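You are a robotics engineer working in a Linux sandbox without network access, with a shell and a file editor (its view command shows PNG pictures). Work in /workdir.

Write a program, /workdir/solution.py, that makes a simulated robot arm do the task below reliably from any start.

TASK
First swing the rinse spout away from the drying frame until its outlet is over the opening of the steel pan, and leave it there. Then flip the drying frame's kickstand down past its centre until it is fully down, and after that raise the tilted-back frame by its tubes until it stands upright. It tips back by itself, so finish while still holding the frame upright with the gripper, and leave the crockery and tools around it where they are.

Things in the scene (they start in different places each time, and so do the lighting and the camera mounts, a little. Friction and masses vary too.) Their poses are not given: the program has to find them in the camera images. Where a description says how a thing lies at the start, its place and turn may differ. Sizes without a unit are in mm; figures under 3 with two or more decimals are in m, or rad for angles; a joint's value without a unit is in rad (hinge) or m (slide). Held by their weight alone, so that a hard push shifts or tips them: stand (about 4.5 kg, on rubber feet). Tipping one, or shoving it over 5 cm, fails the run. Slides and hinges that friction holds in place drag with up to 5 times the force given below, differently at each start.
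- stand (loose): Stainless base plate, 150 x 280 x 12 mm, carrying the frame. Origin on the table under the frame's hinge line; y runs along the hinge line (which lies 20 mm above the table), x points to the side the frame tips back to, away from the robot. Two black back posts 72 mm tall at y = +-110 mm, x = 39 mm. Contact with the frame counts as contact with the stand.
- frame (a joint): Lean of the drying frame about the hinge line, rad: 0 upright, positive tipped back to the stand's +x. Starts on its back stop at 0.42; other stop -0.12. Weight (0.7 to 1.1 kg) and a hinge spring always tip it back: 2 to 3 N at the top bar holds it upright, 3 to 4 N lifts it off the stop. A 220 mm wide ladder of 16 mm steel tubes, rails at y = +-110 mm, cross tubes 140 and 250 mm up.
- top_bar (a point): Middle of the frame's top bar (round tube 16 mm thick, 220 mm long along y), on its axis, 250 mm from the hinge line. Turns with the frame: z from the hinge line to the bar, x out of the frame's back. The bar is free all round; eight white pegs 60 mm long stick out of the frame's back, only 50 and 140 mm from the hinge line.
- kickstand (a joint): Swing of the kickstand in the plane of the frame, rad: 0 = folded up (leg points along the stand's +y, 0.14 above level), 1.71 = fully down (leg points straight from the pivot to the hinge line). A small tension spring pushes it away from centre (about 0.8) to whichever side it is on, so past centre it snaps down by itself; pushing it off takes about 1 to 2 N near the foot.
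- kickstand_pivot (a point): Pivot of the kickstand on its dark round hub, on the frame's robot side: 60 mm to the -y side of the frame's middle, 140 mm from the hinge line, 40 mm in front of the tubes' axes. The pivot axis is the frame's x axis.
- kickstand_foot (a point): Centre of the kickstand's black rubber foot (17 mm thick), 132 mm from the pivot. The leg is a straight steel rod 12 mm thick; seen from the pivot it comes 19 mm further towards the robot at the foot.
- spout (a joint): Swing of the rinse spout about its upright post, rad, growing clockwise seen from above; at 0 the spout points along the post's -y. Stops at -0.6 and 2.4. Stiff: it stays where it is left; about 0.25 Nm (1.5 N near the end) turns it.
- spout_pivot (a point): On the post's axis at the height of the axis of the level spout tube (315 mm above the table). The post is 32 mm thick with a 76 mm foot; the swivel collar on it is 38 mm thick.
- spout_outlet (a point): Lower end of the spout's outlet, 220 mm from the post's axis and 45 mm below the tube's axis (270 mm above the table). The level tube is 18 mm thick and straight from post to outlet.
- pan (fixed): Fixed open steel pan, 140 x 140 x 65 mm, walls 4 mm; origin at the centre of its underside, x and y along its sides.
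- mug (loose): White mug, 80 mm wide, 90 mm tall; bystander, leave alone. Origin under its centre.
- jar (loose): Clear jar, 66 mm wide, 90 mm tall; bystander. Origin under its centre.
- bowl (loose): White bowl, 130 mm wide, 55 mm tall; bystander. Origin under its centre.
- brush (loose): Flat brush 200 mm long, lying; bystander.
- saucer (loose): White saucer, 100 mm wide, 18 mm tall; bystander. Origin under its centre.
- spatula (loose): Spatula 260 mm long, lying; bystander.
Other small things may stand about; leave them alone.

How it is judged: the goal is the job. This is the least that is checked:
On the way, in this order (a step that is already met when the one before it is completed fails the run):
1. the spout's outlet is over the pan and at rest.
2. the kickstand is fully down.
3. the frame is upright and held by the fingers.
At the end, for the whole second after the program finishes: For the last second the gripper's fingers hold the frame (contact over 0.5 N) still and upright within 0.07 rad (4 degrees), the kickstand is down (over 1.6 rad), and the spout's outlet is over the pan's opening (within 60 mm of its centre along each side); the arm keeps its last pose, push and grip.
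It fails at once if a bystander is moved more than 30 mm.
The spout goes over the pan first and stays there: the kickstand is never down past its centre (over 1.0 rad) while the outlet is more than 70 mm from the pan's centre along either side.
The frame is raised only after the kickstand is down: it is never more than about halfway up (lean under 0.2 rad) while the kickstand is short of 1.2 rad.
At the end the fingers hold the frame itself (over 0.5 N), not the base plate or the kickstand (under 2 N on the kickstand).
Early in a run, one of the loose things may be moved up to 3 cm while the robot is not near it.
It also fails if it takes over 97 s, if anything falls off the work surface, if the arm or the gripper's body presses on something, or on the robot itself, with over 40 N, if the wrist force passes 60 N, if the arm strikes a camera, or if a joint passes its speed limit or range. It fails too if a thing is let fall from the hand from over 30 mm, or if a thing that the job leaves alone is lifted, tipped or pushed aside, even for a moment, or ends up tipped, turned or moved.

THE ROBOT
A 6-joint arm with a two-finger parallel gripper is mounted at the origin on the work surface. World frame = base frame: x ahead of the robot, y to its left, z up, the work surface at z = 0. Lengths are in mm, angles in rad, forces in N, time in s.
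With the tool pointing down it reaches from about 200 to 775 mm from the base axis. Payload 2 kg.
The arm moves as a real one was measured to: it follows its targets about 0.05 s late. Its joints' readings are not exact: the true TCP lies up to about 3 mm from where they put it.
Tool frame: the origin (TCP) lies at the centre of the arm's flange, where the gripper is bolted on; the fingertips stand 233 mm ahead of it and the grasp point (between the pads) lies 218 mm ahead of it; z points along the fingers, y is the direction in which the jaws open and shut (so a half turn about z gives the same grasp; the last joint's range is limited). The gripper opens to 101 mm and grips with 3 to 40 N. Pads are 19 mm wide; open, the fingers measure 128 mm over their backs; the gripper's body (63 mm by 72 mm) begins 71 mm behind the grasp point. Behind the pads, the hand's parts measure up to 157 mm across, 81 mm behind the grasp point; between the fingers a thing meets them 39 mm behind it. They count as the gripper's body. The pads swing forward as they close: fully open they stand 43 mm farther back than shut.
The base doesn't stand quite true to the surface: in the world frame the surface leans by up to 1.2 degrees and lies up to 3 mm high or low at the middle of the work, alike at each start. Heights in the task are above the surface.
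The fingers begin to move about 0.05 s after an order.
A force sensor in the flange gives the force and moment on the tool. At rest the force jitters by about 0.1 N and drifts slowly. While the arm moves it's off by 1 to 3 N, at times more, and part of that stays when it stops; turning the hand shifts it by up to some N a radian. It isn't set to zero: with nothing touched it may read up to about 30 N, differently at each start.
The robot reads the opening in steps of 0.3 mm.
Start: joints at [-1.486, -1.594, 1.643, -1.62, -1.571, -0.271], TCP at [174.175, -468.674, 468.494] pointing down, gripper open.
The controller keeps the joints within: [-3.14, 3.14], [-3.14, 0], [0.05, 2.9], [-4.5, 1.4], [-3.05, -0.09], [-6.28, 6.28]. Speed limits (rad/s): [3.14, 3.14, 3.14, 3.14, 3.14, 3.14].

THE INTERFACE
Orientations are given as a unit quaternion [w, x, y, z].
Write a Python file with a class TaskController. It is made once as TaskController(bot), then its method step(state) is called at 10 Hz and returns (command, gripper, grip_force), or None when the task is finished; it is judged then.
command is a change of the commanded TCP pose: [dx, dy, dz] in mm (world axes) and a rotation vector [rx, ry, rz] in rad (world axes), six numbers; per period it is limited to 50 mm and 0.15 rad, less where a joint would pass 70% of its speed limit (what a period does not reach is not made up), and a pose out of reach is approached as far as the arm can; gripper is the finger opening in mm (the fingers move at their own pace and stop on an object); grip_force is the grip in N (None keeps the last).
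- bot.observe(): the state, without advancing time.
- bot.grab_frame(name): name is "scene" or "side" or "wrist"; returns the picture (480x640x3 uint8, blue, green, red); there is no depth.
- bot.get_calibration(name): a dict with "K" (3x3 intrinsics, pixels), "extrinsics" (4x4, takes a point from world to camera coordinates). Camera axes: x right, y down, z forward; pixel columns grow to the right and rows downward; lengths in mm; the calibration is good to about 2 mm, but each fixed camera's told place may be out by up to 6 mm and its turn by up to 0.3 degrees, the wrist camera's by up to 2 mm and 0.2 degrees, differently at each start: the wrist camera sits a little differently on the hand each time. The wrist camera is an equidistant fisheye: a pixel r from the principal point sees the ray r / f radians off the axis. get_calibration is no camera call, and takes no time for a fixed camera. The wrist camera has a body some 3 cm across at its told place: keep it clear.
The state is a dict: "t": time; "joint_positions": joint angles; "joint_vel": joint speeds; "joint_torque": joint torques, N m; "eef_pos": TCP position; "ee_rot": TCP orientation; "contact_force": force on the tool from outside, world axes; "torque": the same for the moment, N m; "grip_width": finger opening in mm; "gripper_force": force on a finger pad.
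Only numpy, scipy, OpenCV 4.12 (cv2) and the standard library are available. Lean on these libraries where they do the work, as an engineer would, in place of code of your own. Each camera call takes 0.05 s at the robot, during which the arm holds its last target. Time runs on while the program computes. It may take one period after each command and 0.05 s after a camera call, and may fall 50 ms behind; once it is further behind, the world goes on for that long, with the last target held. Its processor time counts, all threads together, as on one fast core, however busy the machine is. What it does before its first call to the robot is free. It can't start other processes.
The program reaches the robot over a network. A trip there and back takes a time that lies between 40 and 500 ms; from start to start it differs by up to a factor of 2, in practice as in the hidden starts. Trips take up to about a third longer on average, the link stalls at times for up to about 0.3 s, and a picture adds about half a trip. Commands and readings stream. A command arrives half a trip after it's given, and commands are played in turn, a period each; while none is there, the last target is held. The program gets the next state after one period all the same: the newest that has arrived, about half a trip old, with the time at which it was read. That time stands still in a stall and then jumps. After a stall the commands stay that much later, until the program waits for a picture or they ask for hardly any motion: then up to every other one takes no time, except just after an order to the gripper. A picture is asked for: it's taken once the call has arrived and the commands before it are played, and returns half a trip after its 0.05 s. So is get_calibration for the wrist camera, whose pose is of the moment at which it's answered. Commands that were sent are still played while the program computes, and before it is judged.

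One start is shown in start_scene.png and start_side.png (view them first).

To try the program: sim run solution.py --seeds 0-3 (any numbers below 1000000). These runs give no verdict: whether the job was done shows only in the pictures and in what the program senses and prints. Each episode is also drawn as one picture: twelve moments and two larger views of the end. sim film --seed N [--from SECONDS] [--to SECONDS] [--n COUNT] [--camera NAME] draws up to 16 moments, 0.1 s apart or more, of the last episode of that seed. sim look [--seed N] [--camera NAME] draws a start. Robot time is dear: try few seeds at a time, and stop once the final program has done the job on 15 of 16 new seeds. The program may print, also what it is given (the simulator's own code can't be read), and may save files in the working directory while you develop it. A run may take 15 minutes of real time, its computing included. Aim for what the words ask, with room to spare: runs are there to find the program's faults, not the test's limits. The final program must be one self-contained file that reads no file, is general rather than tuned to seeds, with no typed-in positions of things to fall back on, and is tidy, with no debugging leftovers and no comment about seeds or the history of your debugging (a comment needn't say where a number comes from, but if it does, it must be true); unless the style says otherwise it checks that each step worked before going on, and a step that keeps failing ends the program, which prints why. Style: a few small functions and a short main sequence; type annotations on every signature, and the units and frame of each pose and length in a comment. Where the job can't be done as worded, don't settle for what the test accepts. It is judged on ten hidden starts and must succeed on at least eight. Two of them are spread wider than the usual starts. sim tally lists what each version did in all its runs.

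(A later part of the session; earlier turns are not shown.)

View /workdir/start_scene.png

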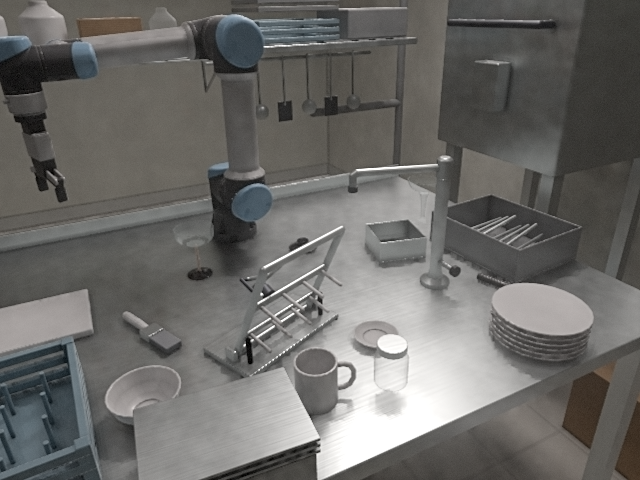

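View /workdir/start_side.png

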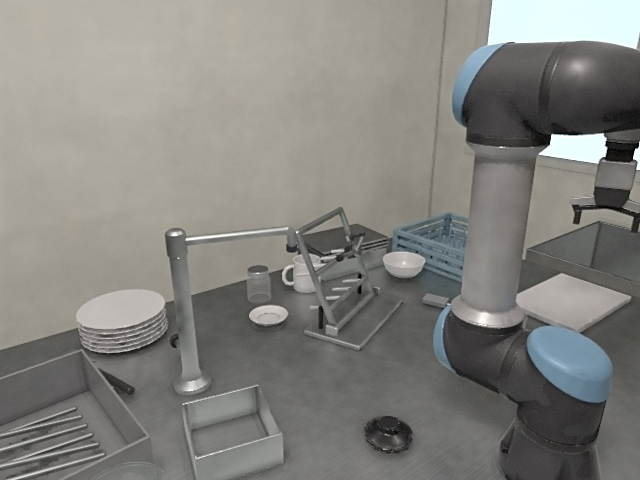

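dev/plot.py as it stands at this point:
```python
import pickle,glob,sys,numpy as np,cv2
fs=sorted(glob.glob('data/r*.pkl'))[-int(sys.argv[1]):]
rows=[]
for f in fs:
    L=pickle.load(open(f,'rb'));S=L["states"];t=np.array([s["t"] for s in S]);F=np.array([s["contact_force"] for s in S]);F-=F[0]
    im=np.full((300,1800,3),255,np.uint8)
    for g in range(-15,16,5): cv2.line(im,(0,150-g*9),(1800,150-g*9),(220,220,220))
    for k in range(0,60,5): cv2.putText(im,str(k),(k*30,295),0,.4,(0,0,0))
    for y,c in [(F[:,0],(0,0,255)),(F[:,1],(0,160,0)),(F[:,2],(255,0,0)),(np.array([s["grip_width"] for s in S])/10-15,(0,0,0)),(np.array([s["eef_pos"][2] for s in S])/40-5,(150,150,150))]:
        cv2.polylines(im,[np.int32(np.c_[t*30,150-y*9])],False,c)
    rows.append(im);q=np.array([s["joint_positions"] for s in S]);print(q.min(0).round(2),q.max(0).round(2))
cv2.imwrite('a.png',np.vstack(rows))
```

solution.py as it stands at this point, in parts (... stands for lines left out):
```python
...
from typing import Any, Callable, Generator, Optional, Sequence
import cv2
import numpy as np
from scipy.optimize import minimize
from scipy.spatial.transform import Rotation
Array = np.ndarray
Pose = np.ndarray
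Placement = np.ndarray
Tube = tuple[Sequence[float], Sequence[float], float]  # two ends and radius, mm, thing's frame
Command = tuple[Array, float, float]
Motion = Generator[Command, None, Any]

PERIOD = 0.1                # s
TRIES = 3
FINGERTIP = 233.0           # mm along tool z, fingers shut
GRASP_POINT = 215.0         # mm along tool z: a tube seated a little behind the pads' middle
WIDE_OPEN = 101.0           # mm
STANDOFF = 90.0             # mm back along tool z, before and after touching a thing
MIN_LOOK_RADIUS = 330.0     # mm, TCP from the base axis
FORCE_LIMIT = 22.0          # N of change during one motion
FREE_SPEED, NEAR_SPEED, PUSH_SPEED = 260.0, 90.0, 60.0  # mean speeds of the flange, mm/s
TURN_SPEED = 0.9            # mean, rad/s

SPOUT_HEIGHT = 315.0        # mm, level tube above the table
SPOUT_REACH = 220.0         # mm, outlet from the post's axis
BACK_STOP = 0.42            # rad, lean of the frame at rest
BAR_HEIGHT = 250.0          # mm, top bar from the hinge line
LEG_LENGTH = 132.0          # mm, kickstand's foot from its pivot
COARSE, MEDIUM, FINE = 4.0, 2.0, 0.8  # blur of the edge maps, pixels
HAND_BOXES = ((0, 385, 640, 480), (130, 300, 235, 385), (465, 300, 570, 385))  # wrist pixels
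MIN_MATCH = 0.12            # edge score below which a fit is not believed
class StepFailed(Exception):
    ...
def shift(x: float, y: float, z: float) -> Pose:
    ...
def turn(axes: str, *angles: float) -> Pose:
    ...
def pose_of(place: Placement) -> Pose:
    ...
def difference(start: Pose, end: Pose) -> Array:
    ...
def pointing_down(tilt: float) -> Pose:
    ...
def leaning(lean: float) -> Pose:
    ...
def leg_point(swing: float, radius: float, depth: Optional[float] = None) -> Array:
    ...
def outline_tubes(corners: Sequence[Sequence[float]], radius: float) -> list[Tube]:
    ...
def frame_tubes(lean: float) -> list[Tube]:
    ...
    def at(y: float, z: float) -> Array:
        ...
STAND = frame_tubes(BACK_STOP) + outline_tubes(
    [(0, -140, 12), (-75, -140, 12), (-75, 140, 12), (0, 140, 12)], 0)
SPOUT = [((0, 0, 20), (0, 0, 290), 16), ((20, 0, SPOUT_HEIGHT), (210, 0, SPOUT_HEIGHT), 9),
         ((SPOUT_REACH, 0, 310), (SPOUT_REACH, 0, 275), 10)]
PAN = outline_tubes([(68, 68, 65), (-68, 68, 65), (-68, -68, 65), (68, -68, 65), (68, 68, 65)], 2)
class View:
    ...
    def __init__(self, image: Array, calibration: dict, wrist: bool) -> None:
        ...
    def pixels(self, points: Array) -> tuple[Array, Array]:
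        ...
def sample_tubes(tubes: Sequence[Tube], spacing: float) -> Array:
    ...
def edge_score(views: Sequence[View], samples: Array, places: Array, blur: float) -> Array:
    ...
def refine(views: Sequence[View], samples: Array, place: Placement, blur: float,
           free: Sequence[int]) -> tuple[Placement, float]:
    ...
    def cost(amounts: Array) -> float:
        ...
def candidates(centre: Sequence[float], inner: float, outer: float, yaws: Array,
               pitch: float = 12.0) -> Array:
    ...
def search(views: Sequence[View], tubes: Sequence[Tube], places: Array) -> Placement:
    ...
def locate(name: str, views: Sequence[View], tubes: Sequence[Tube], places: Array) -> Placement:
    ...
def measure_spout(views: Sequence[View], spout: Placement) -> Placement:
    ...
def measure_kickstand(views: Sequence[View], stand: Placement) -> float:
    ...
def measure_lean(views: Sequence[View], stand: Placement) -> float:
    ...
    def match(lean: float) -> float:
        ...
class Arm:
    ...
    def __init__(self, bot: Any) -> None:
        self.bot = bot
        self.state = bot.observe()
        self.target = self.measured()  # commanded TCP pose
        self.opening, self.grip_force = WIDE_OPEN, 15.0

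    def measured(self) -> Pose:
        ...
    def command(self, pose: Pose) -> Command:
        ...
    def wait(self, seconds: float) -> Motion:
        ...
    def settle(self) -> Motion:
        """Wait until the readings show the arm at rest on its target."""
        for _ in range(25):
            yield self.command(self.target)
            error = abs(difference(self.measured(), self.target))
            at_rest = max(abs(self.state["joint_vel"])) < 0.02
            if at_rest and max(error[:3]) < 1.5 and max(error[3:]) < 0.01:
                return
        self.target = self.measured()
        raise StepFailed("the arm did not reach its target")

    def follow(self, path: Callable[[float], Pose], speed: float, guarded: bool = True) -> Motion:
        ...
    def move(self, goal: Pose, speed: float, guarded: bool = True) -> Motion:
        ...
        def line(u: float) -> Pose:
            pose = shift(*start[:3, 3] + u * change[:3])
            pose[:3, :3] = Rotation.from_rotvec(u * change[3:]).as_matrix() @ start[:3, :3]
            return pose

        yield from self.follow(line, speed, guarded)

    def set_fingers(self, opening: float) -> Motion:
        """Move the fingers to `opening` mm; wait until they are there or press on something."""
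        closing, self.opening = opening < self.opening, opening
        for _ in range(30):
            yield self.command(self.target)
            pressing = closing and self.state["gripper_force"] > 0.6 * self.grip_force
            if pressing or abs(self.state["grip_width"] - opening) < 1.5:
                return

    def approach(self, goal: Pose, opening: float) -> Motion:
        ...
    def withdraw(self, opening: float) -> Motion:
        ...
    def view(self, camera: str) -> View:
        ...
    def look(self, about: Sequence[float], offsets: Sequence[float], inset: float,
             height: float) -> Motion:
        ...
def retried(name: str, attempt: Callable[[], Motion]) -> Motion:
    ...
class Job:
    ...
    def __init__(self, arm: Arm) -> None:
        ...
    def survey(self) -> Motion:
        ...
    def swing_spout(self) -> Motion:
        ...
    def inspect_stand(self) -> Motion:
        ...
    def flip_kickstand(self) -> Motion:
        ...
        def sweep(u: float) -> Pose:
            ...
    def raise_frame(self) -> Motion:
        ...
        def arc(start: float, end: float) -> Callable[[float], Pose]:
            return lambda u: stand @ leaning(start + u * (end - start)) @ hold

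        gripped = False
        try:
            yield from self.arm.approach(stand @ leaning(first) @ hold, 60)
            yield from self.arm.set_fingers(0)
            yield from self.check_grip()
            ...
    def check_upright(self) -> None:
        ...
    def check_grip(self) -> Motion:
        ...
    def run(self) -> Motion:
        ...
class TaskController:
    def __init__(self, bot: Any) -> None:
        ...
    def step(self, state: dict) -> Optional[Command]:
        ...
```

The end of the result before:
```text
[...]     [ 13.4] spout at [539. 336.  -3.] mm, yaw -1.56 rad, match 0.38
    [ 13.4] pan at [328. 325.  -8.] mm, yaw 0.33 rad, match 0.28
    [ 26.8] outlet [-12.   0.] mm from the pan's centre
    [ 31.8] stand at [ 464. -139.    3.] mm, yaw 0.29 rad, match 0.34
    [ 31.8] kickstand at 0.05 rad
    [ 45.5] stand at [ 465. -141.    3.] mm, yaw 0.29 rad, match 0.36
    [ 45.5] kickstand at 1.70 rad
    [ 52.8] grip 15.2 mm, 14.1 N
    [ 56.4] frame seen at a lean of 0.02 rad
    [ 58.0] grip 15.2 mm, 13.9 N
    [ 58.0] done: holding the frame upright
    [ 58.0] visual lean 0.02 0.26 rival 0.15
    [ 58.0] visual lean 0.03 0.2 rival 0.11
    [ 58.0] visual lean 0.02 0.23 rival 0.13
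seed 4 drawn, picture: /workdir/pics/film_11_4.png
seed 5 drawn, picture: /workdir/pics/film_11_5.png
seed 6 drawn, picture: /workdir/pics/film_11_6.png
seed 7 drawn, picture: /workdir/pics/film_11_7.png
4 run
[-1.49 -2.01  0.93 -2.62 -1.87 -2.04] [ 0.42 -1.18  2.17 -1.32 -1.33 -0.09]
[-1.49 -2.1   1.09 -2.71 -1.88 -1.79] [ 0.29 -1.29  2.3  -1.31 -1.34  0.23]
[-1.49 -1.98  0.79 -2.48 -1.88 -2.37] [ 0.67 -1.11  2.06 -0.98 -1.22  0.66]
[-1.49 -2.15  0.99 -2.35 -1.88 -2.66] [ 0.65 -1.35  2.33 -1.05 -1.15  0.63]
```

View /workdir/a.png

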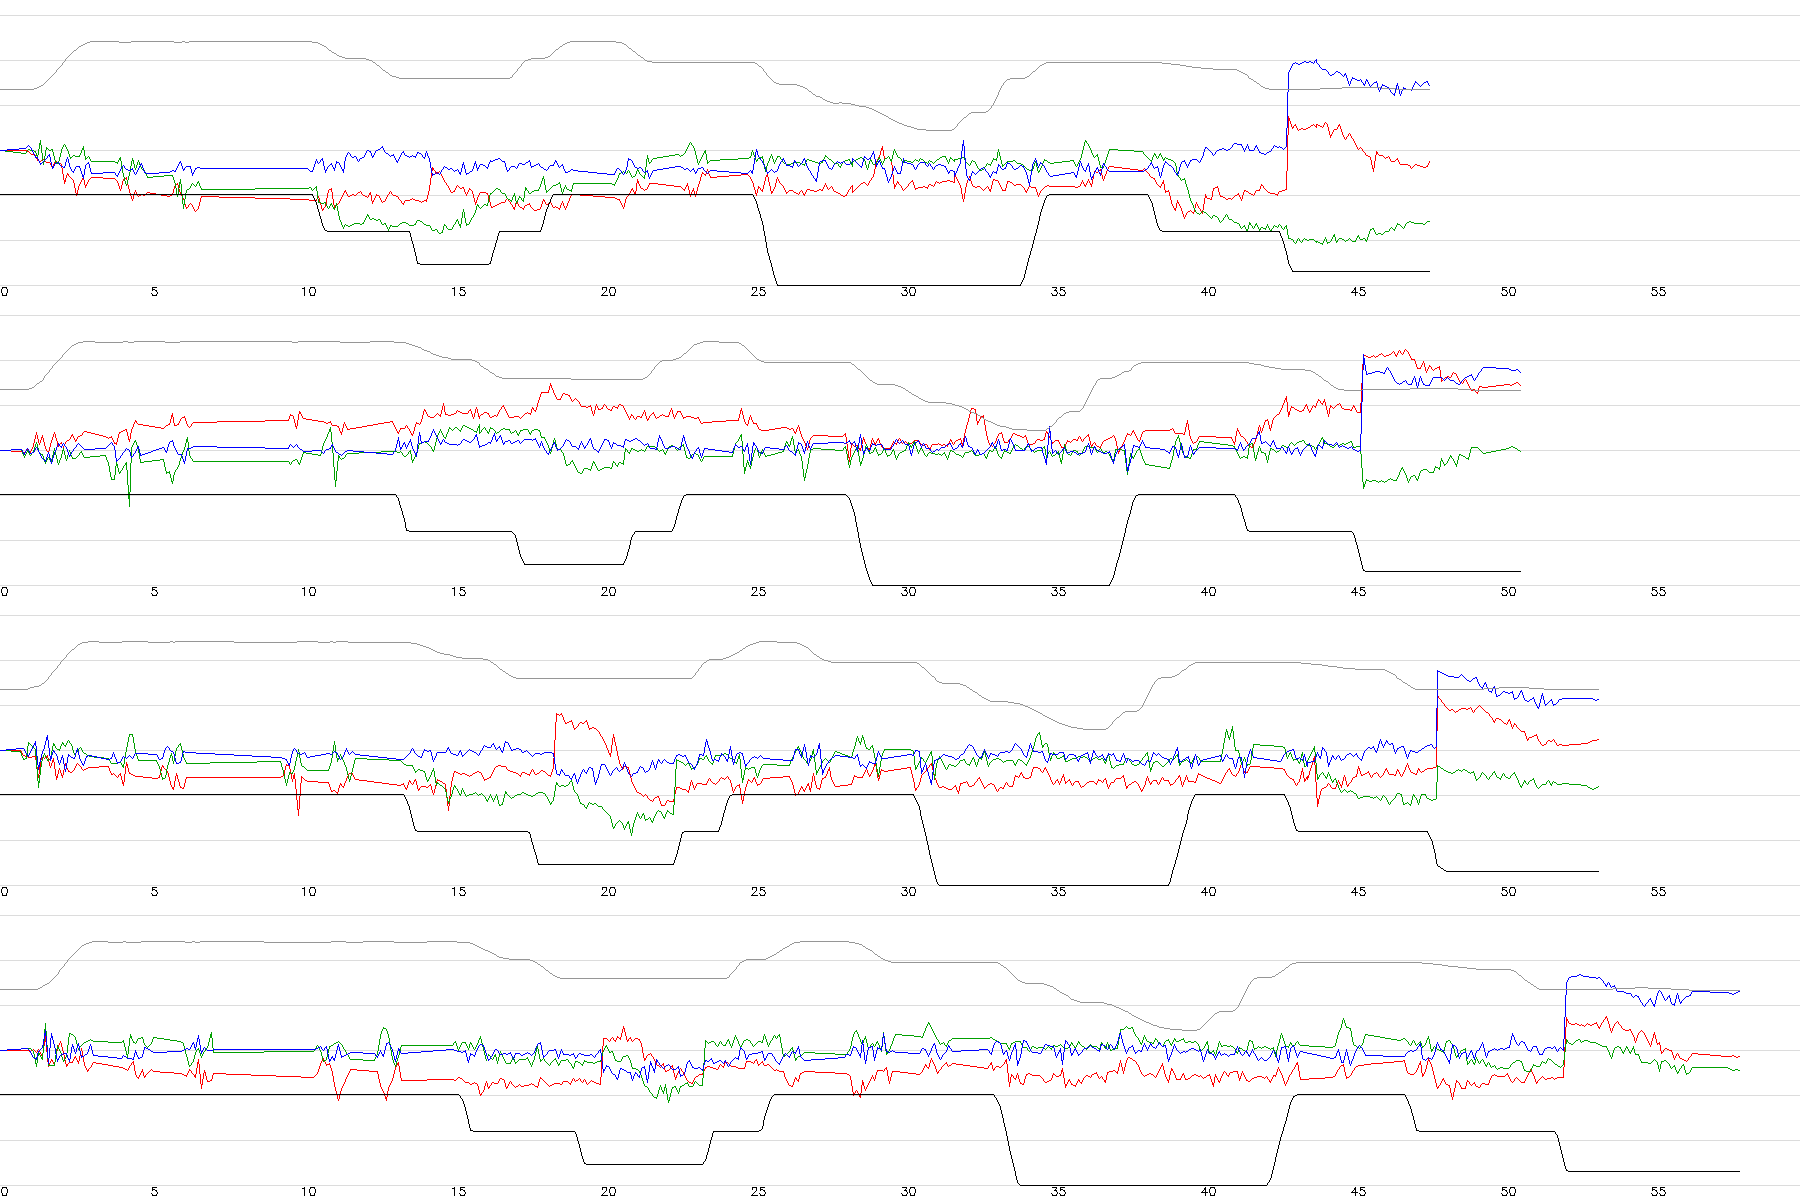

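```bash
cd /workdir; sim film --seed 5 --from 52 --to 60 --n 12 --camera scene; sim film --seed 5 --from 52 --to 60 --n 12 --camera side; ls -t pics | head -2
```

View /workdir/pics/film_11_5.png

```text
picture: /workdir/pics/part_2_5.png
picture: /workdir/pics/part_3_5.png
part_3_5.png
part_2_5.png
```

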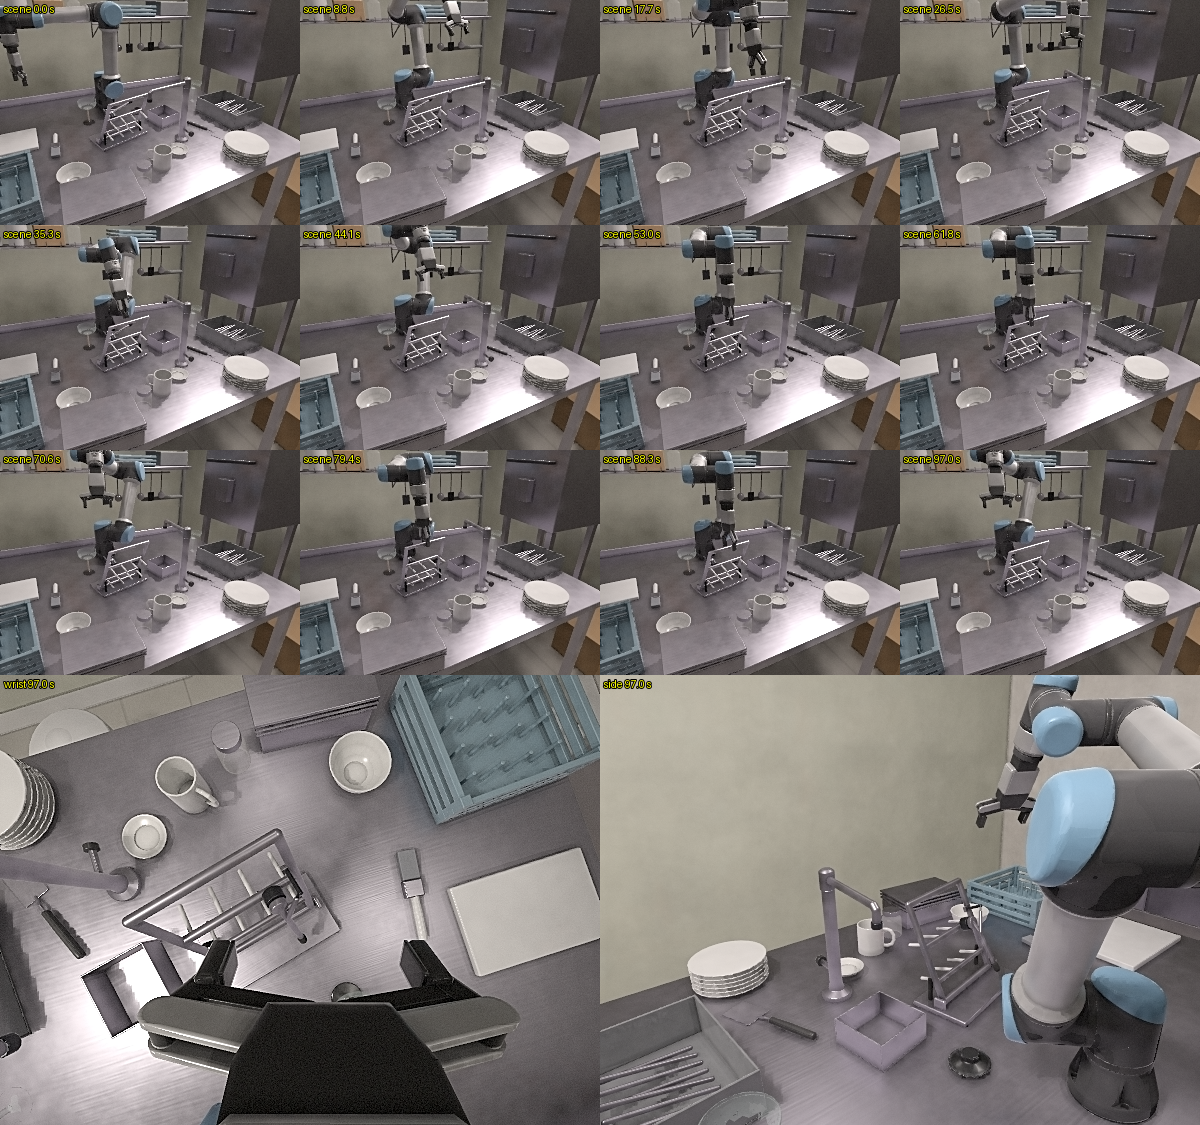

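View /workdir/pics/part_2_5.png

View /workdir/pics/part_3_5.png

```bash
cd /workdir; sim film --seed 5 --from 52 --to 60 --n 12 --camera wrist
```

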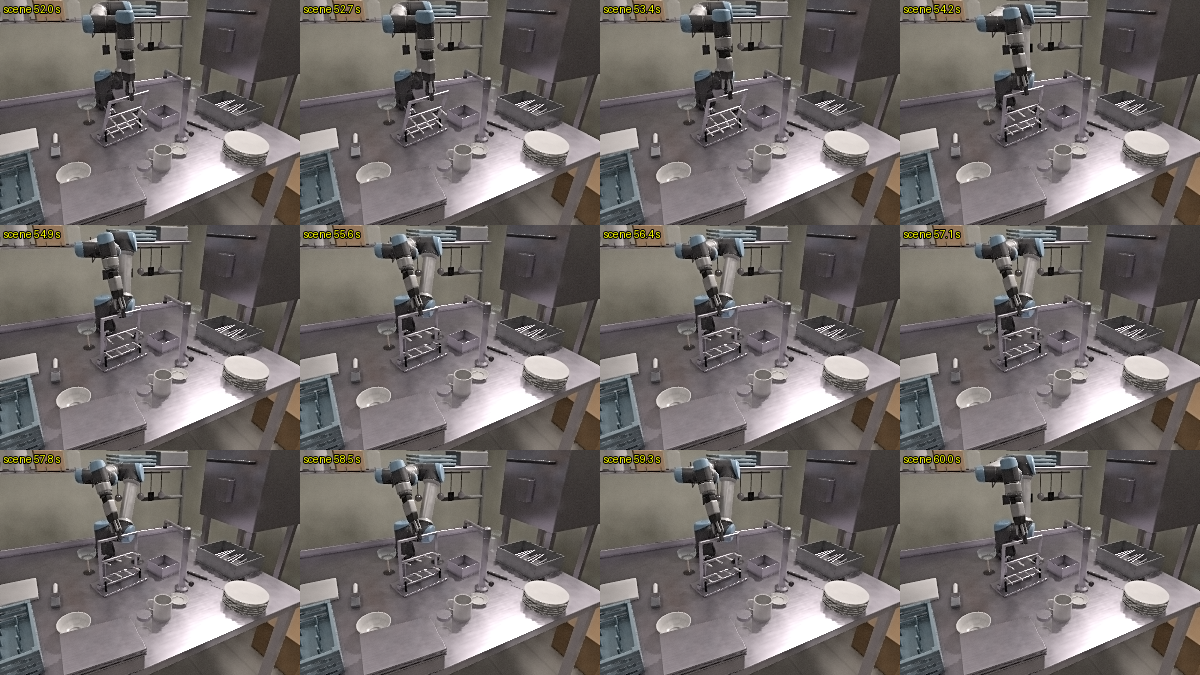

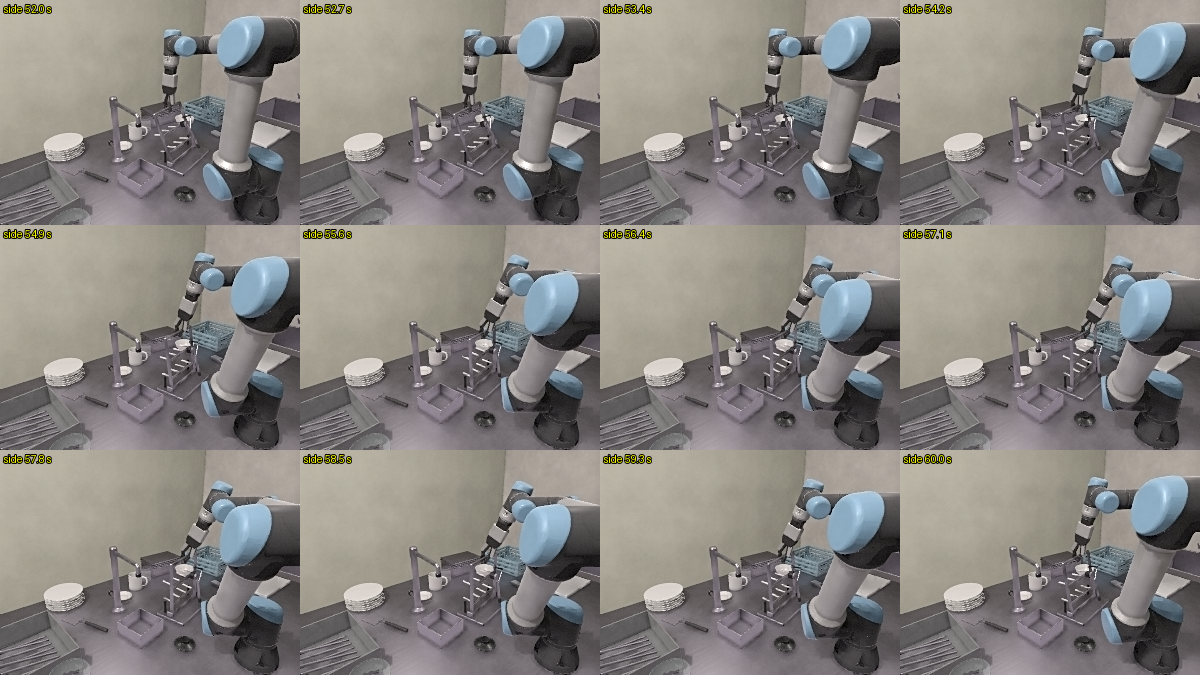

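```text
picture: /workdir/pics/part_4_5.png
```

```bash
cd /workdir; python3 - <<'E'
w=open('dev/wrap.txt').read()
w=w.replace('''_LOG["states"].append(dict(state)); c=super().step(state)''','''_LOG["states"].append(dict(state,target=s.arm.target.copy())); c=super().step(state)
        if state["t"]>70: c=None''')
open('dev/wrap.txt','w').write(w)
E
cat solution.py dev/wrap.txt > dev/logged.py; sim run dev/logged.py --seeds 5; python3 - <<'E'
import sys;sys.path.insert(0,'.')
from solution import *
import pickle,glob
np.set_printoptions(precision=3,suppress=True,linewidth=220)
L=pickle.load(open(sorted(glob.glob('data/r*.pkl'))[-1],'rb'))
for s in L["states"][::2]:
    if s["t"]>52:
        p=shift(*s["eef_pos"]);p[:3,:3]=Rotation.from_quat(s["ee_rot"],scalar_first=True).as_matrix()
        print(round(s["t"],1),difference(p,s["target"]),s["joint_positions"].round(2),abs(s["joint_vel"]).max().round(3),s["contact_force"].round(1),s["joint_torque"][:3].round(0))
E
```

```text
seed 5: ran (72.56 s, 4.58 s of it while the program computed)
  peaks (forces smoothed over 0.04 s; joint_speed as a share of its limit): {'wrist_N': 32.62, 'joint_speed': 0.4}
  printed:
    [ 12.9] spout at [614. 231.  -5.] mm, yaw -1.42 rad, match 0.34
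    [ 12.9] pan at [388. 247.  -7.] mm, yaw 0.19 rad, match 0.30
    [ 27.3] outlet [ 3. -0.] mm from the pan's centre
    [ 31.8] stand at [412. -46.  -0.] mm, yaw 0.23 rad, match 0.31
    [ 31.8] kickstand at -0.00 rad
    [ 45.2] stand at [411. -46.  -1.] mm, yaw 0.23 rad, match 0.28
    [ 45.2] kickstand at 1.71 rad
    [ 52.4] grip 15.2 mm, 14.4 N
    [ 68.4] inspect stand: the arm did not reach its target
    [ 70.0] visual lean 0.39 0.26 rival 0.26
    [ 70.0] visual lean 0.41 0.23 rival 0.23
    [ 70.0] visual lean 0.4 0.24 rival 0.24
seed 5 drawn, picture: /workdir/pics/film_12_5.png
1 run
52.2 [-0.209 -0.189 -1.072  0.     0.004 -0.   ] [-0.33 -1.63  1.7  -1.71 -1.54 -2.13] 0.001 [ 8.6 -6.9  7.5] [ -1. -17. -16.]
52.4 [-0.212 -0.189 -1.079  0.     0.004 -0.   ] [-0.33 -1.63  1.7  -1.71 -1.54 -2.13] 0.003 [ 8.3 -7.2  7.5] [ -1. -17. -16.]
52.6 [-2.132 -0.631 -0.707  0.001 -0.    -0.   ] [-0.33 -1.63  1.7  -1.71 -1.54 -2.13] 0.004 [ 8.2 -6.5  7.6] [ -1. -17. -16.]
52.8 [-7.351 -1.782  0.23   0.004 -0.012 -0.   ] [-0.33 -1.63  1.7  -1.71 -1.54 -2.13] 0.015 [ 8.8 -7.5  8.2] [ -1. -17. -16.]
53.0 [-12.49   -2.976   0.993   0.007  -0.023  -0.   ] [-0.33 -1.64  1.71 -1.72 -1.54 -2.13] 0.071 [ 8.7 -7.4  6.8] [ -1. -17. -16.]
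53.2 [-16.932  -4.006   1.418   0.009  -0.033  -0.   ] [-0.34 -1.66  1.73 -1.73 -1.53 -2.14] 0.117 [ 9.  -8.   7.3] [ -1. -16. -16.]
53.4 [-22.754  -5.342   1.701   0.012  -0.046   0.   ] [-0.36 -1.68  1.75 -1.74 -1.52 -2.15] 0.154 [ 9.1 -7.8  7.7] [ -1. -14. -16.]
53.6 [-23.404  -5.503   0.946   0.012  -0.047   0.   ] [-0.38 -1.72  1.79 -1.76 -1.5  -2.17] 0.187 [ 7.7 -6.9  9.1] [ -1. -12. -16.]
53.8 [-25.39   -5.968   0.208   0.013  -0.051   0.   ] [-0.4  -1.76  1.83 -1.78 -1.48 -2.19] 0.215 [ 8.4 -7.9  9.3] [ -1. -10. -16.]
54.0 [-29.747  -6.979  -0.561   0.016  -0.061   0.   ] [-0.42 -1.8   1.86 -1.8  -1.46 -2.21] 0.227 [ 7.5 -8.4  9. ] [ -0.  -8. -16.]
54.0 [-42.738  -9.991  -1.254   0.022  -0.09    0.   ] [-0.43 -1.81  1.87 -1.8  -1.45 -2.22] 0.233 [ 7.8 -8.1  9.3] [ -0.  -8. -16.]
54.4 [-40.115  -9.426  -2.978   0.021  -0.084   0.001] [-0.47 -1.86  1.91 -1.83 -1.42 -2.25] 0.003 [ 6.3 -8.  11.1] [ -1.  -6. -15.]
54.6 [-42.912 -10.048  -4.353   0.023  -0.09    0.   ] [-0.49 -1.9   1.94 -1.84 -1.4  -2.28] 0.252 [ 7.6 -7.9 10.3] [  0.  -3. -15.]
54.8 [-40.402  -9.492  -5.608   0.022  -0.085   0.   ] [-0.53 -1.94  1.98 -1.85 -1.36 -2.31] 0.249 [ 6.3 -8.4 11.7] [  0.  -1. -15.]
55.0 [-34.619  -8.172  -6.185   0.019  -0.072   0.   ] [-0.58 -2.    2.03 -1.86 -1.33 -2.35] 0.235 [ 5.7 -8.1 13.3] [  0.   1. -15.]
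55.2 [-28.823  -6.84   -6.213   0.016  -0.059   0.   ] [-0.62 -2.04  2.06 -1.86 -1.29 -2.38] 0.219 [ 4.9 -8.9 13.2] [  0.   3. -14.]
55.4 [-21.237  -5.095  -5.456   0.013  -0.042  -0.   ] [-0.66 -2.09  2.09 -1.85 -1.26 -2.42] 0.201 [ 3.8 -8.6 13.7] [  0.   5. -14.]
55.6 [-13.319  -3.263  -4.185   0.009  -0.025  -0.   ] [-0.7  -2.12  2.11 -1.85 -1.23 -2.45] 0.17 [ 4.4 -8.8 15.1] [  0.   6. -14.]
55.8 [-5.429 -1.432 -2.666  0.005 -0.007 -0.   ] [-0.73 -2.15  2.13 -1.84 -1.21 -2.48] 0.121 [ 3.6 -9.6 15.1] [  0.   7. -13.]
56.0 [-1.214 -0.456 -1.841  0.003  0.003 -0.001] [-0.75 -2.16  2.14 -1.83 -1.2  -2.49] 0.059 [ 3.6 -9.2 16.3] [  0.   8. -13.]
56.2 [-0.12  -0.163 -1.587  0.002  0.006 -0.001] [-0.75 -2.16  2.14 -1.83 -1.19 -2.5 ] 0.003 [  3.3 -10.1  15.8] [  0.   7. -12.]
56.4 [-0.111 -0.175 -1.594  0.002  0.006 -0.001] [-0.75 -2.16  2.14 -1.83 -1.19 -2.5 ] 0.004 [  3.6 -10.3  15.9] [ -0.   7. -12.]
56.6 [-0.114 -0.174 -1.585  0.002  0.006 -0.001] [-0.75 -2.16  2.14 -1.83 -1.19 -2.5 ] 0.003 [  3.4 -10.3  16. ] [ -0.   7. -12.]
56.8 [-0.111 -0.175 -1.596  0.002  0.006 -0.001] [-0.75 -2.16  2.14 -1.83 -1.19 -2.5 ] 0.004 [  3.2 -10.1  16.2] [ -0.   7. -12.]
57.0 [-0.112 -0.175 -1.596  0.002  0.006 -0.001] [-0.75 -2.16  2.14 -1.83 -1.19 -2.5 ] 0.002 [  3.5 -10.3  16.3] [ -0.   7. -12.]
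57.2 [-0.111 -0.175 -1.589  0.002  0.006 -0.001] [-0.75 -2.16  2.14 -1.83 -1.19 -2.5 ] 0.003 [  3.3 -10.1  15.5] [ -0.   7. -12.]
57.4 [-0.115 -0.176 -1.592  0.002  0.006 -0.001] [-0.75 -2.16  2.14 -1.83 -1.19 -2.5 ] 0.003 [  3.4 -10.1  15.8] [ -0.   7. -12.]
57.6 [-0.111 -0.175 -1.594  0.002  0.006 -0.001] [-0.75 -2.16  2.14 -1.83 -1.19 -2.5 ] 0.002 [  3.3 -10.1  15.8] [ -0.   7. -12.]
57.8 [-0.111 -0.175 -1.589  0.002  0.006 -0.001] [-0.75 -2.16  2.14 -1.83 -1.19 -2.5 ] 0.002 [  3.7 -10.1  15.6] [ -0.   7. -12.]
58.0 [-0.115 -0.177 -1.593  0.002  0.006 -0.001] [-0.75 -2.16  2.14 -1.83 -1.19 -2.5 ] 0.003 [  3.3 -10.   15.8] [ -0.   7. -12.]
58.2 [-1.737 -0.557 -1.955  0.003  0.002 -0.001] [-0.75 -2.16  2.14 -1.83 -1.19 -2.5 ] 0.003 [  3.2 -10.1  15.8] [ -0.   7. -12.]
58.4 [ 1.809  0.276 -1.17   0.001  0.01  -0.001] [-0.75 -2.16  2.14 -1.83 -1.19 -2.5 ] 0.003 [  3.1 -10.3  15.9] [ -0.   7. -12.]
58.6 [ 9.391  2.073  0.733 -0.003  0.026 -0.001] [-0.75 -2.17  2.14 -1.83 -1.19 -2.5 ] 0.049 [ 3.2 -9.6 30.9] [ 0. 13. -4.]
58.8 [14.1    3.17   1.462 -0.006  0.036 -0.001] [-0.73 -2.15  2.13 -1.84 -1.21 -2.48] 0.118 [ 3.2 -9.4 30.3] [-1. 11. -4.]
59.0 [18.509  4.207  1.911 -0.008  0.046 -0.001] [-0.71 -2.13  2.12 -1.84 -1.23 -2.46] 0.163 [  4.1 -10.   29.1] [-1. 10. -4.]
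59.1 [25.078  5.738  2.433 -0.012  0.06  -0.001] [-0.68 -2.1   2.1  -1.85 -1.25 -2.44] 0.187 [ 4.  -9.4 29.3] [-1. 10. -5.]
59.4 [24.508  5.627  1.517 -0.012  0.059 -0.   ] [-0.63 -2.05  2.07 -1.86 -1.29 -2.39] 0.213 [ 5.1 -9.6 26.7] [-1.  7. -5.]
59.6 [28.102  6.469  1.041 -0.014  0.066 -0.   ] [-0.59 -2.01  2.04 -1.86 -1.31 -2.36] 0.229 [ 5.9 -8.3 26.7] [-1.  5. -6.]
59.8 [29.822  6.864  0.172 -0.015  0.07  -0.   ] [-0.55 -1.97  2.   -1.85 -1.35 -2.32] 0.24 [ 6.5 -8.2 24.8] [-2.  3. -6.]
60.0 [26.694  6.153 -0.982 -0.014  0.063  0.   ] [-0.5  -1.91  1.96 -1.84 -1.39 -2.28] 0.245 [ 8.2 -8.  23.8] [-2.  1. -6.]
60.2 [26.616  6.138 -1.889 -0.014  0.063  0.   ] [-0.47 -1.86  1.92 -1.83 -1.42 -2.25] 0.242 [ 9.3 -7.9 23.4] [-2. -2. -7.]
60.4 [25.03   5.78  -2.657 -0.013  0.059  0.   ] [-0.44 -1.82  1.88 -1.81 -1.44 -2.22] 0.234 [ 9.6 -8.  21.6] [-2. -4. -7.]
60.6 [23.232  5.366 -3.228 -0.013  0.055  0.001] [-0.41 -1.77  1.84 -1.79 -1.47 -2.2 ] 0.215 [10.5 -7.5 21.1] [-2. -6. -8.]
60.8 [19.414  4.49  -3.376 -0.011  0.047  0.001] [-0.38 -1.73  1.8  -1.77 -1.49 -2.18] 0.195 [11.7 -7.8 20.4] [-2. -8. -8.]
61.0 [16.355  3.788 -3.313 -0.009  0.04   0.001] [-0.37 -1.7   1.77 -1.75 -1.51 -2.16] 0.167 [11.6 -7.4 19.8] [-2. -9. -8.]
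61.2 [10.663  2.484 -2.606 -0.006  0.027  0.001] [-0.35 -1.67  1.74 -1.73 -1.52 -2.14] 0.131 [12.6 -7.3 19.6] [ -1. -11.  -8.]
61.4 [ 5.141  1.212 -1.681 -0.004  0.015  0.001] [-0.34 -1.64  1.72 -1.72 -1.53 -2.13] 0.089 [13.1 -7.  18.7] [ -1. -12.  -9.]
61.6 [ 0.846  0.213 -0.915 -0.001  0.006  0.002] [-0.33 -1.63  1.71 -1.71 -1.54 -2.13] 0.043 [13.2 -7.4 19.3] [ -1. -12.  -9.]
61.8 [-0.251 -0.026 -0.719 -0.001  0.003  0.002] [-0.33 -1.63  1.7  -1.71 -1.54 -2.13] 0.004 [13.2 -7.  18.7] [ -1. -12.  -9.]
62.0 [-0.231 -0.022 -0.731 -0.001  0.003  0.002] [-0.33 -1.63  1.7  -1.71 -1.54 -2.13] 0.003 [13.2 -7.6 18.5] [ -1. -12.  -9.]
62.2 [ 0.147  0.16   1.512 -0.002 -0.005  0.002] [-0.33 -1.63  1.71 -1.71 -1.54 -2.13] 0.003 [ 1.5 -9.2 -1.1] [  0. -21. -23.]
62.4 [ 0.116  0.176  1.598 -0.002 -0.005  0.002] [-0.33 -1.63  1.71 -1.71 -1.54 -2.13] 0.004 [ 1.9 -9.1 -1. ] [  0. -20. -23.]
62.6 [-0.152  0.144  5.461 -0.002 -0.005  0.002] [-0.33 -1.63  1.71 -1.71 -1.54 -2.13] 0.003 [ 2.1 -9.2 -0.7] [  0. -20. -23.]
62.8 [-1.828 -0.035 30.    -0.002 -0.005  0.002] [-0.33 -1.63  1.71 -1.71 -1.54 -2.13] 0.003 [ 1.7 -9.1 -0.8] [  0. -20. -23.]
63.0 [-3.634 -0.205 56.275 -0.002 -0.006  0.002] [-0.33 -1.63  1.69 -1.69 -1.54 -2.13] 0.241 [ 2.3 -9.3 -1.8] [  0. -22. -25.]
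63.2 [-3.56  -0.189 54.237 -0.002 -0.006  0.002] [-0.33 -1.63  1.63 -1.62 -1.54 -2.13] 0.418 [ 2.3 -8.7 -2.2] [  0. -20. -23.]
63.4 [-1.324  0.035 21.943 -0.002 -0.005  0.002] [-0.33 -1.64  1.54 -1.53 -1.54 -2.13] 0.377 [ 1.3 -9.6 -0.8] [  0. -20. -21.]
63.6 [ 0.056  0.158  2.726 -0.002 -0.005  0.002] [-0.34 -1.63  1.49 -1.48 -1.54 -2.13] 0.106 [  2.6 -10.1  -1.8] [  0. -20. -21.]
63.8 [-0.822  0.498  1.791  0.001 -0.007 -0.008] [-0.34 -1.63  1.48 -1.48 -1.54 -2.13] 0.002 [ 1.6 -9.9 -1.6] [  0. -20. -23.]
64.0 [-7.834  2.888  3.463  0.024 -0.019 -0.082] [-0.34 -1.63  1.48 -1.48 -1.54 -2.13] 0.002 [ 1.4 -9.8 -1.9] [  0. -20. -22.]
64.2 [-18.764   6.624   6.082   0.058  -0.038  -0.196] [-0.34 -1.64  1.49 -1.48 -1.54 -2.11] 0.249 [  1.6 -11.   -1.1] [  0. -21. -22.]
64.4 [-26.345   9.212   7.847   0.082  -0.051  -0.276] [-0.34 -1.67  1.51 -1.48 -1.51 -2.02] 0.564 [ 2.3 -9.  -2.1] [  0. -18. -23.]
64.6 [-32.122  11.183   9.172   0.1    -0.061  -0.338] [-0.35 -1.71  1.54 -1.49 -1.47 -1.88] 0.801 [ 1.1 -9.6 -1.1] [  1. -16. -23.]
64.8 [-35.468  12.34    9.931   0.11   -0.066  -0.374] [-0.37 -1.76  1.59 -1.52 -1.42 -1.7 ] 0.98 [  0.1 -10.6  -1.5] [  1. -13. -23.]
65.0 [-38.116  13.245  10.521   0.119  -0.069  -0.402] [-0.38 -1.82  1.63 -1.55 -1.38 -1.5 ] 1.092 [ -0.7 -10.   -1.8] [  1. -11. -23.]
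65.2 [-35.734  12.423   9.954   0.111  -0.064  -0.377] [-0.39 -1.89  1.69 -1.59 -1.34 -1.27] 1.141 [ -1.  -10.3  -1.6] [  1.  -8. -23.]
65.4 [-30.873  10.763   8.804   0.095  -0.054  -0.327] [-0.4  -1.96  1.74 -1.64 -1.32 -1.03] 1.111 [-1.1 -9.7 -2.6] [  0.  -5. -23.]
65.6 [-24.482   8.576   7.32    0.074  -0.042  -0.26 ] [-0.41 -2.02  1.78 -1.68 -1.31 -0.82] 0.996 [-2.  -9.  -1.6] [  0.  -2. -23.]
65.8 [-15.651   5.55    5.257   0.046  -0.026  -0.167] [-0.41 -2.07  1.81 -1.71 -1.32 -0.64] 0.791 [-1.3 -8.4 -1.7] [  0.  -0. -23.]
66.0 [-5.382  2.01   2.853  0.013 -0.007 -0.059] [-0.41 -2.1   1.83 -1.74 -1.33 -0.51] 0.498 [-1.2 -8.5 -2.5] [  0.   1. -23.]
66.2 [-0.226  0.271  1.64  -0.004  0.002 -0.005] [-0.41 -2.11  1.84 -1.74 -1.33 -0.45] 0.116 [-2.  -8.2 -2.9] [  0.   1. -22.]
66.4 [ 0.103  0.178  1.608 -0.006  0.002 -0.   ] [-0.41 -2.11  1.84 -1.75 -1.33 -0.44] 0.003 [-1.1 -7.9 -3.2] [  0.   0. -22.]
66.6 [ 0.112  0.181  1.6   -0.006  0.002 -0.   ] [-0.41 -2.11  1.84 -1.75 -1.33 -0.44] 0.002 [-1.8 -7.9 -3.3] [  0.   0. -22.]
66.8 [ 0.117  0.176  1.597 -0.006  0.002 -0.   ] [-0.41 -2.11  1.84 -1.75 -1.33 -0.44] 0.002 [-1.9 -7.9 -3.1] [  0.   0. -22.]
67.0 [ 0.113  0.178  1.594 -0.006  0.002 -0.   ] [-0.41 -2.11  1.84 -1.75 -1.33 -0.44] 0.003 [-1.6 -7.7 -3.3] [  0.   0. -22.]
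67.2 [ 0.112  0.181  1.6   -0.006  0.002 -0.   ] [-0.41 -2.11  1.84 -1.75 -1.33 -0.44] 0.002 [-1.3 -7.9 -3.3] [  0.   0. -22.]
67.4 [ 0.113  0.181  1.595 -0.006  0.002 -0.   ] [-0.41 -2.11  1.84 -1.75 -1.33 -0.44] 0.003 [-1.9 -7.8 -3.1] [  0.   0. -22.]
67.6 [ 0.112  0.181  1.6   -0.006  0.002 -0.   ] [-0.41 -2.11  1.84 -1.75 -1.33 -0.44] 0.003 [-1.7 -7.9 -3. ] [  0.   0. -22.]
67.8 [ 0.112  0.177  1.6   -0.006  0.002 -0.   ] [-0.41 -2.11  1.84 -1.75 -1.33 -0.44] 0.002 [-1.8 -7.4 -3.1] [  0.   0. -22.]
68.0 [ 0.112  0.177  1.6   -0.006  0.002 -0.   ] [-0.41 -2.11  1.84 -1.75 -1.33 -0.44] 0.002 [-1.8 -8.  -3.4] [  0.   0. -22.]
68.2 [ 0.112  0.177  1.6   -0.006  0.002 -0.   ] [-0.41 -2.11  1.84 -1.75 -1.33 -0.44] 0.003 [-1.6 -7.8 -3.4] [  0.   0. -22.]
68.4 [ 0.112  0.177  1.6   -0.006  0.002 -0.   ] [-0.41 -2.11  1.84 -1.75 -1.33 -0.44] 0.002 [-1.4 -7.6 -2.9] [  0.   0. -22.]
68.6 [ 0.084  0.13   1.18  -0.004  0.002 -0.   ] [-0.41 -2.11  1.84 -1.75 -1.33 -0.44] 0.002 [-1.7 -7.8 -3.3] [  0.   0. -22.]
68.8 [ 0.097  0.156  1.38  -0.005  0.002 -0.   ] [-0.41 -2.11  1.84 -1.74 -1.34 -0.44] 0.016 [-1.7 -7.8 -2.8] [  0.   0. -22.]
69.7 [ -2.269 -20.361  -0.004   0.      0.     -0.062] [-0.41 -2.11  1.84 -1.74 -1.34 -0.44] 0.004 [-2.  -7.1 -3.1] [  0.   0. -22.]
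69.9 [ -6.481 -58.248  -0.04   -0.      0.     -0.179] [-0.43 -2.12  1.84 -1.74 -1.34 -0.44] 0.382 [-1.7 -7.2 -2.8] [ -9.   1. -22.]
```

```bash
cd /workdir; python3 - <<'E'
s=open('solution.py').read()
def rep(a,b):
    global s
    assert s.count(a)==1,a
    s=s.replace(a,b)
rep('''"""Wait until the readings show the arm at rest on its target."""''','''"""Wait until the arm rests on its target, allowing for its give under load."""''')
rep("max(error[:3]) < 1.5 and max(error[3:]) < 0.01","max(error[:3]) < 5 and max(error[3:]) < 0.025")
rep("WIDE_OPEN, 15.0","WIDE_OPEN, FIRM_GRIP")
rep("STANDOFF =","FIRM_GRIP, LIGHT_GRIP = 15.0, 10.0  # N\nSTANDOFF =")
rep("def set_fingers(self, opening: float) -> Motion:","def set_fingers(self, opening: float, force: float = FIRM_GRIP) -> Motion:")
rep("        closing, self.opening = opening < self.opening, opening\n","        closing = opening < self.opening\n        self.opening, self.grip_force = opening, force\n")
rep("yield from self.arm.set_fingers(0)\n","yield from self.arm.set_fingers(0, LIGHT_GRIP)\n")
open('solution.py','w').write(s)
E
sim run solution.py --seeds 5; sim run solution.py --seeds 100-103
```

```text
seed 5: ran (58.68 s, 3.98 s of it while the program computed)
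  peaks (forces smoothed over 0.04 s; joint_speed as a share of its limit): {'wrist_N': 18.13, 'joint_speed': 0.4}
  printed:
    spout at [614. 232.  -4.] mm, yaw -1.42 rad, match 0.34
    pan at [388. 247.  -8.] mm, yaw 0.19 rad, match 0.31
    outlet [ 3. -1.] mm from the pan's centre
    stand at [412. -46.   0.] mm, yaw 0.23 rad, match 0.30
    kickstand at -0.00 rad
    stand at [411. -46.  -1.] mm, yaw 0.23 rad, match 0.29
    kickstand at 1.72 rad
    grip 15.5 mm, 11.4 N
    frame seen at a lean of -0.01 rad
    grip 15.5 mm, 12.1 N
    done: holding the frame upright
seed 5 drawn, picture: /workdir/pics/film_13_5.png
1 run
seed 100: ran (58.01 s, 4.3 s of it while the program computed)
  peaks (forces smoothed over 0.04 s; joint_speed as a share of its limit): {'wrist_N': 9.82, 'joint_speed': 0.35}
  printed:
    spout at [599. 190.  -3.] mm, yaw -1.31 rad, match 0.30
    pan at [409. 110.  -6.] mm, yaw 0.13 rad, match 0.39
    outlet [-14.  -6.] mm from the pan's centre
    stand at [ 552. -140.    4.] mm, yaw -0.31 rad, match 0.30
    kickstand at -0.01 rad
    stand at [ 552. -140.    3.] mm, yaw -0.31 rad, match 0.29
    kickstand at 1.70 rad
    grip 15.2 mm, 11.2 N
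    frame seen at a lean of -0.03 rad
    grip 15.2 mm, 10.7 N
    done: holding the frame upright
seed 101: ran (53.27 s, 4.53 s of it while the program computed)
  peaks (forces smoothed over 0.04 s; joint_speed as a share of its limit): {'wrist_N': 13.38, 'joint_speed': 0.34}
  printed:
    spout at [558. 290.  -3.] mm, yaw -1.24 rad, match 0.37
    pan at [363. 242.  -7.] mm, yaw -0.04 rad, match 0.31
    outlet [-19.  -6.] mm from the pan's centre
    stand at [ 414. -203.    3.] mm, yaw -0.39 rad, match 0.32
    kickstand at -0.01 rad
    stand at [ 414. -203.    3.] mm, yaw -0.39 rad, match 0.32
    kickstand at 1.71 rad
    grip 15.5 mm, 10.9 N
    frame seen at a lean of 0.03 rad
    grip 15.5 mm, 10.7 N
    done: holding the frame upright
seed 102: ran (52.46 s, 4.41 s of it while the program computed)
  peaks (forces smoothed over 0.04 s; joint_speed as a share of its limit): {'wrist_N': 14.05, 'joint_speed': 0.34}
  printed:
    spout at [589. 363.  -5.] mm, yaw -1.24 rad, match 0.35
    pan at [383. 266. -11.] mm, yaw 0.22 rad, match 0.31
    outlet [4. 5.] mm from the pan's centre
    stand at [483. -65.  -0.] mm, yaw 0.23 rad, match 0.36
    kickstand at 0.07 rad
    stand at [483. -65.  -0.] mm, yaw 0.23 rad, match 0.36
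    kickstand at 1.71 rad
    grip 15.2 mm, 11.3 N
    frame seen at a lean of -0.02 rad
    grip 15.5 mm, 11.8 N
    done: holding the frame upright
seed 103: ran (52.97 s, 4.41 s of it while the program computed)
  peaks (forces smoothed over 0.04 s; joint_speed as a share of its limit): {'wrist_N': 9.63, 'joint_speed': 0.3}
  printed:
    spout at [621. 343.  -3.] mm, yaw -1.61 rad, match 0.35
    pan at [416. 245.  -3.] mm, yaw 0.23 rad, match 0.33
    outlet [ 15. -16.] mm from the pan's centre
    stand at [494.  31.   0.] mm, yaw 0.37 rad, match 0.32
    kickstand at -0.01 rad
    stand at [494.  31.  -0.] mm, yaw 0.36 rad, match 0.31
    kickstand at 1.70 rad
    grip 15.5 mm, 11.1 N
    frame seen at a lean of -0.01 rad
    grip 15.5 mm, 10.8 N
    done: holding the frame upright
seed 100 drawn, picture: /workdir/pics/film_17_100.png
seed 101 drawn, picture: /workdir/pics/film_17_101.png
seed 102 drawn, picture: /workdir/pics/film_17_102.png
seed 103 drawn, picture: /workdir/pics/film_17_103.png
4 run
```

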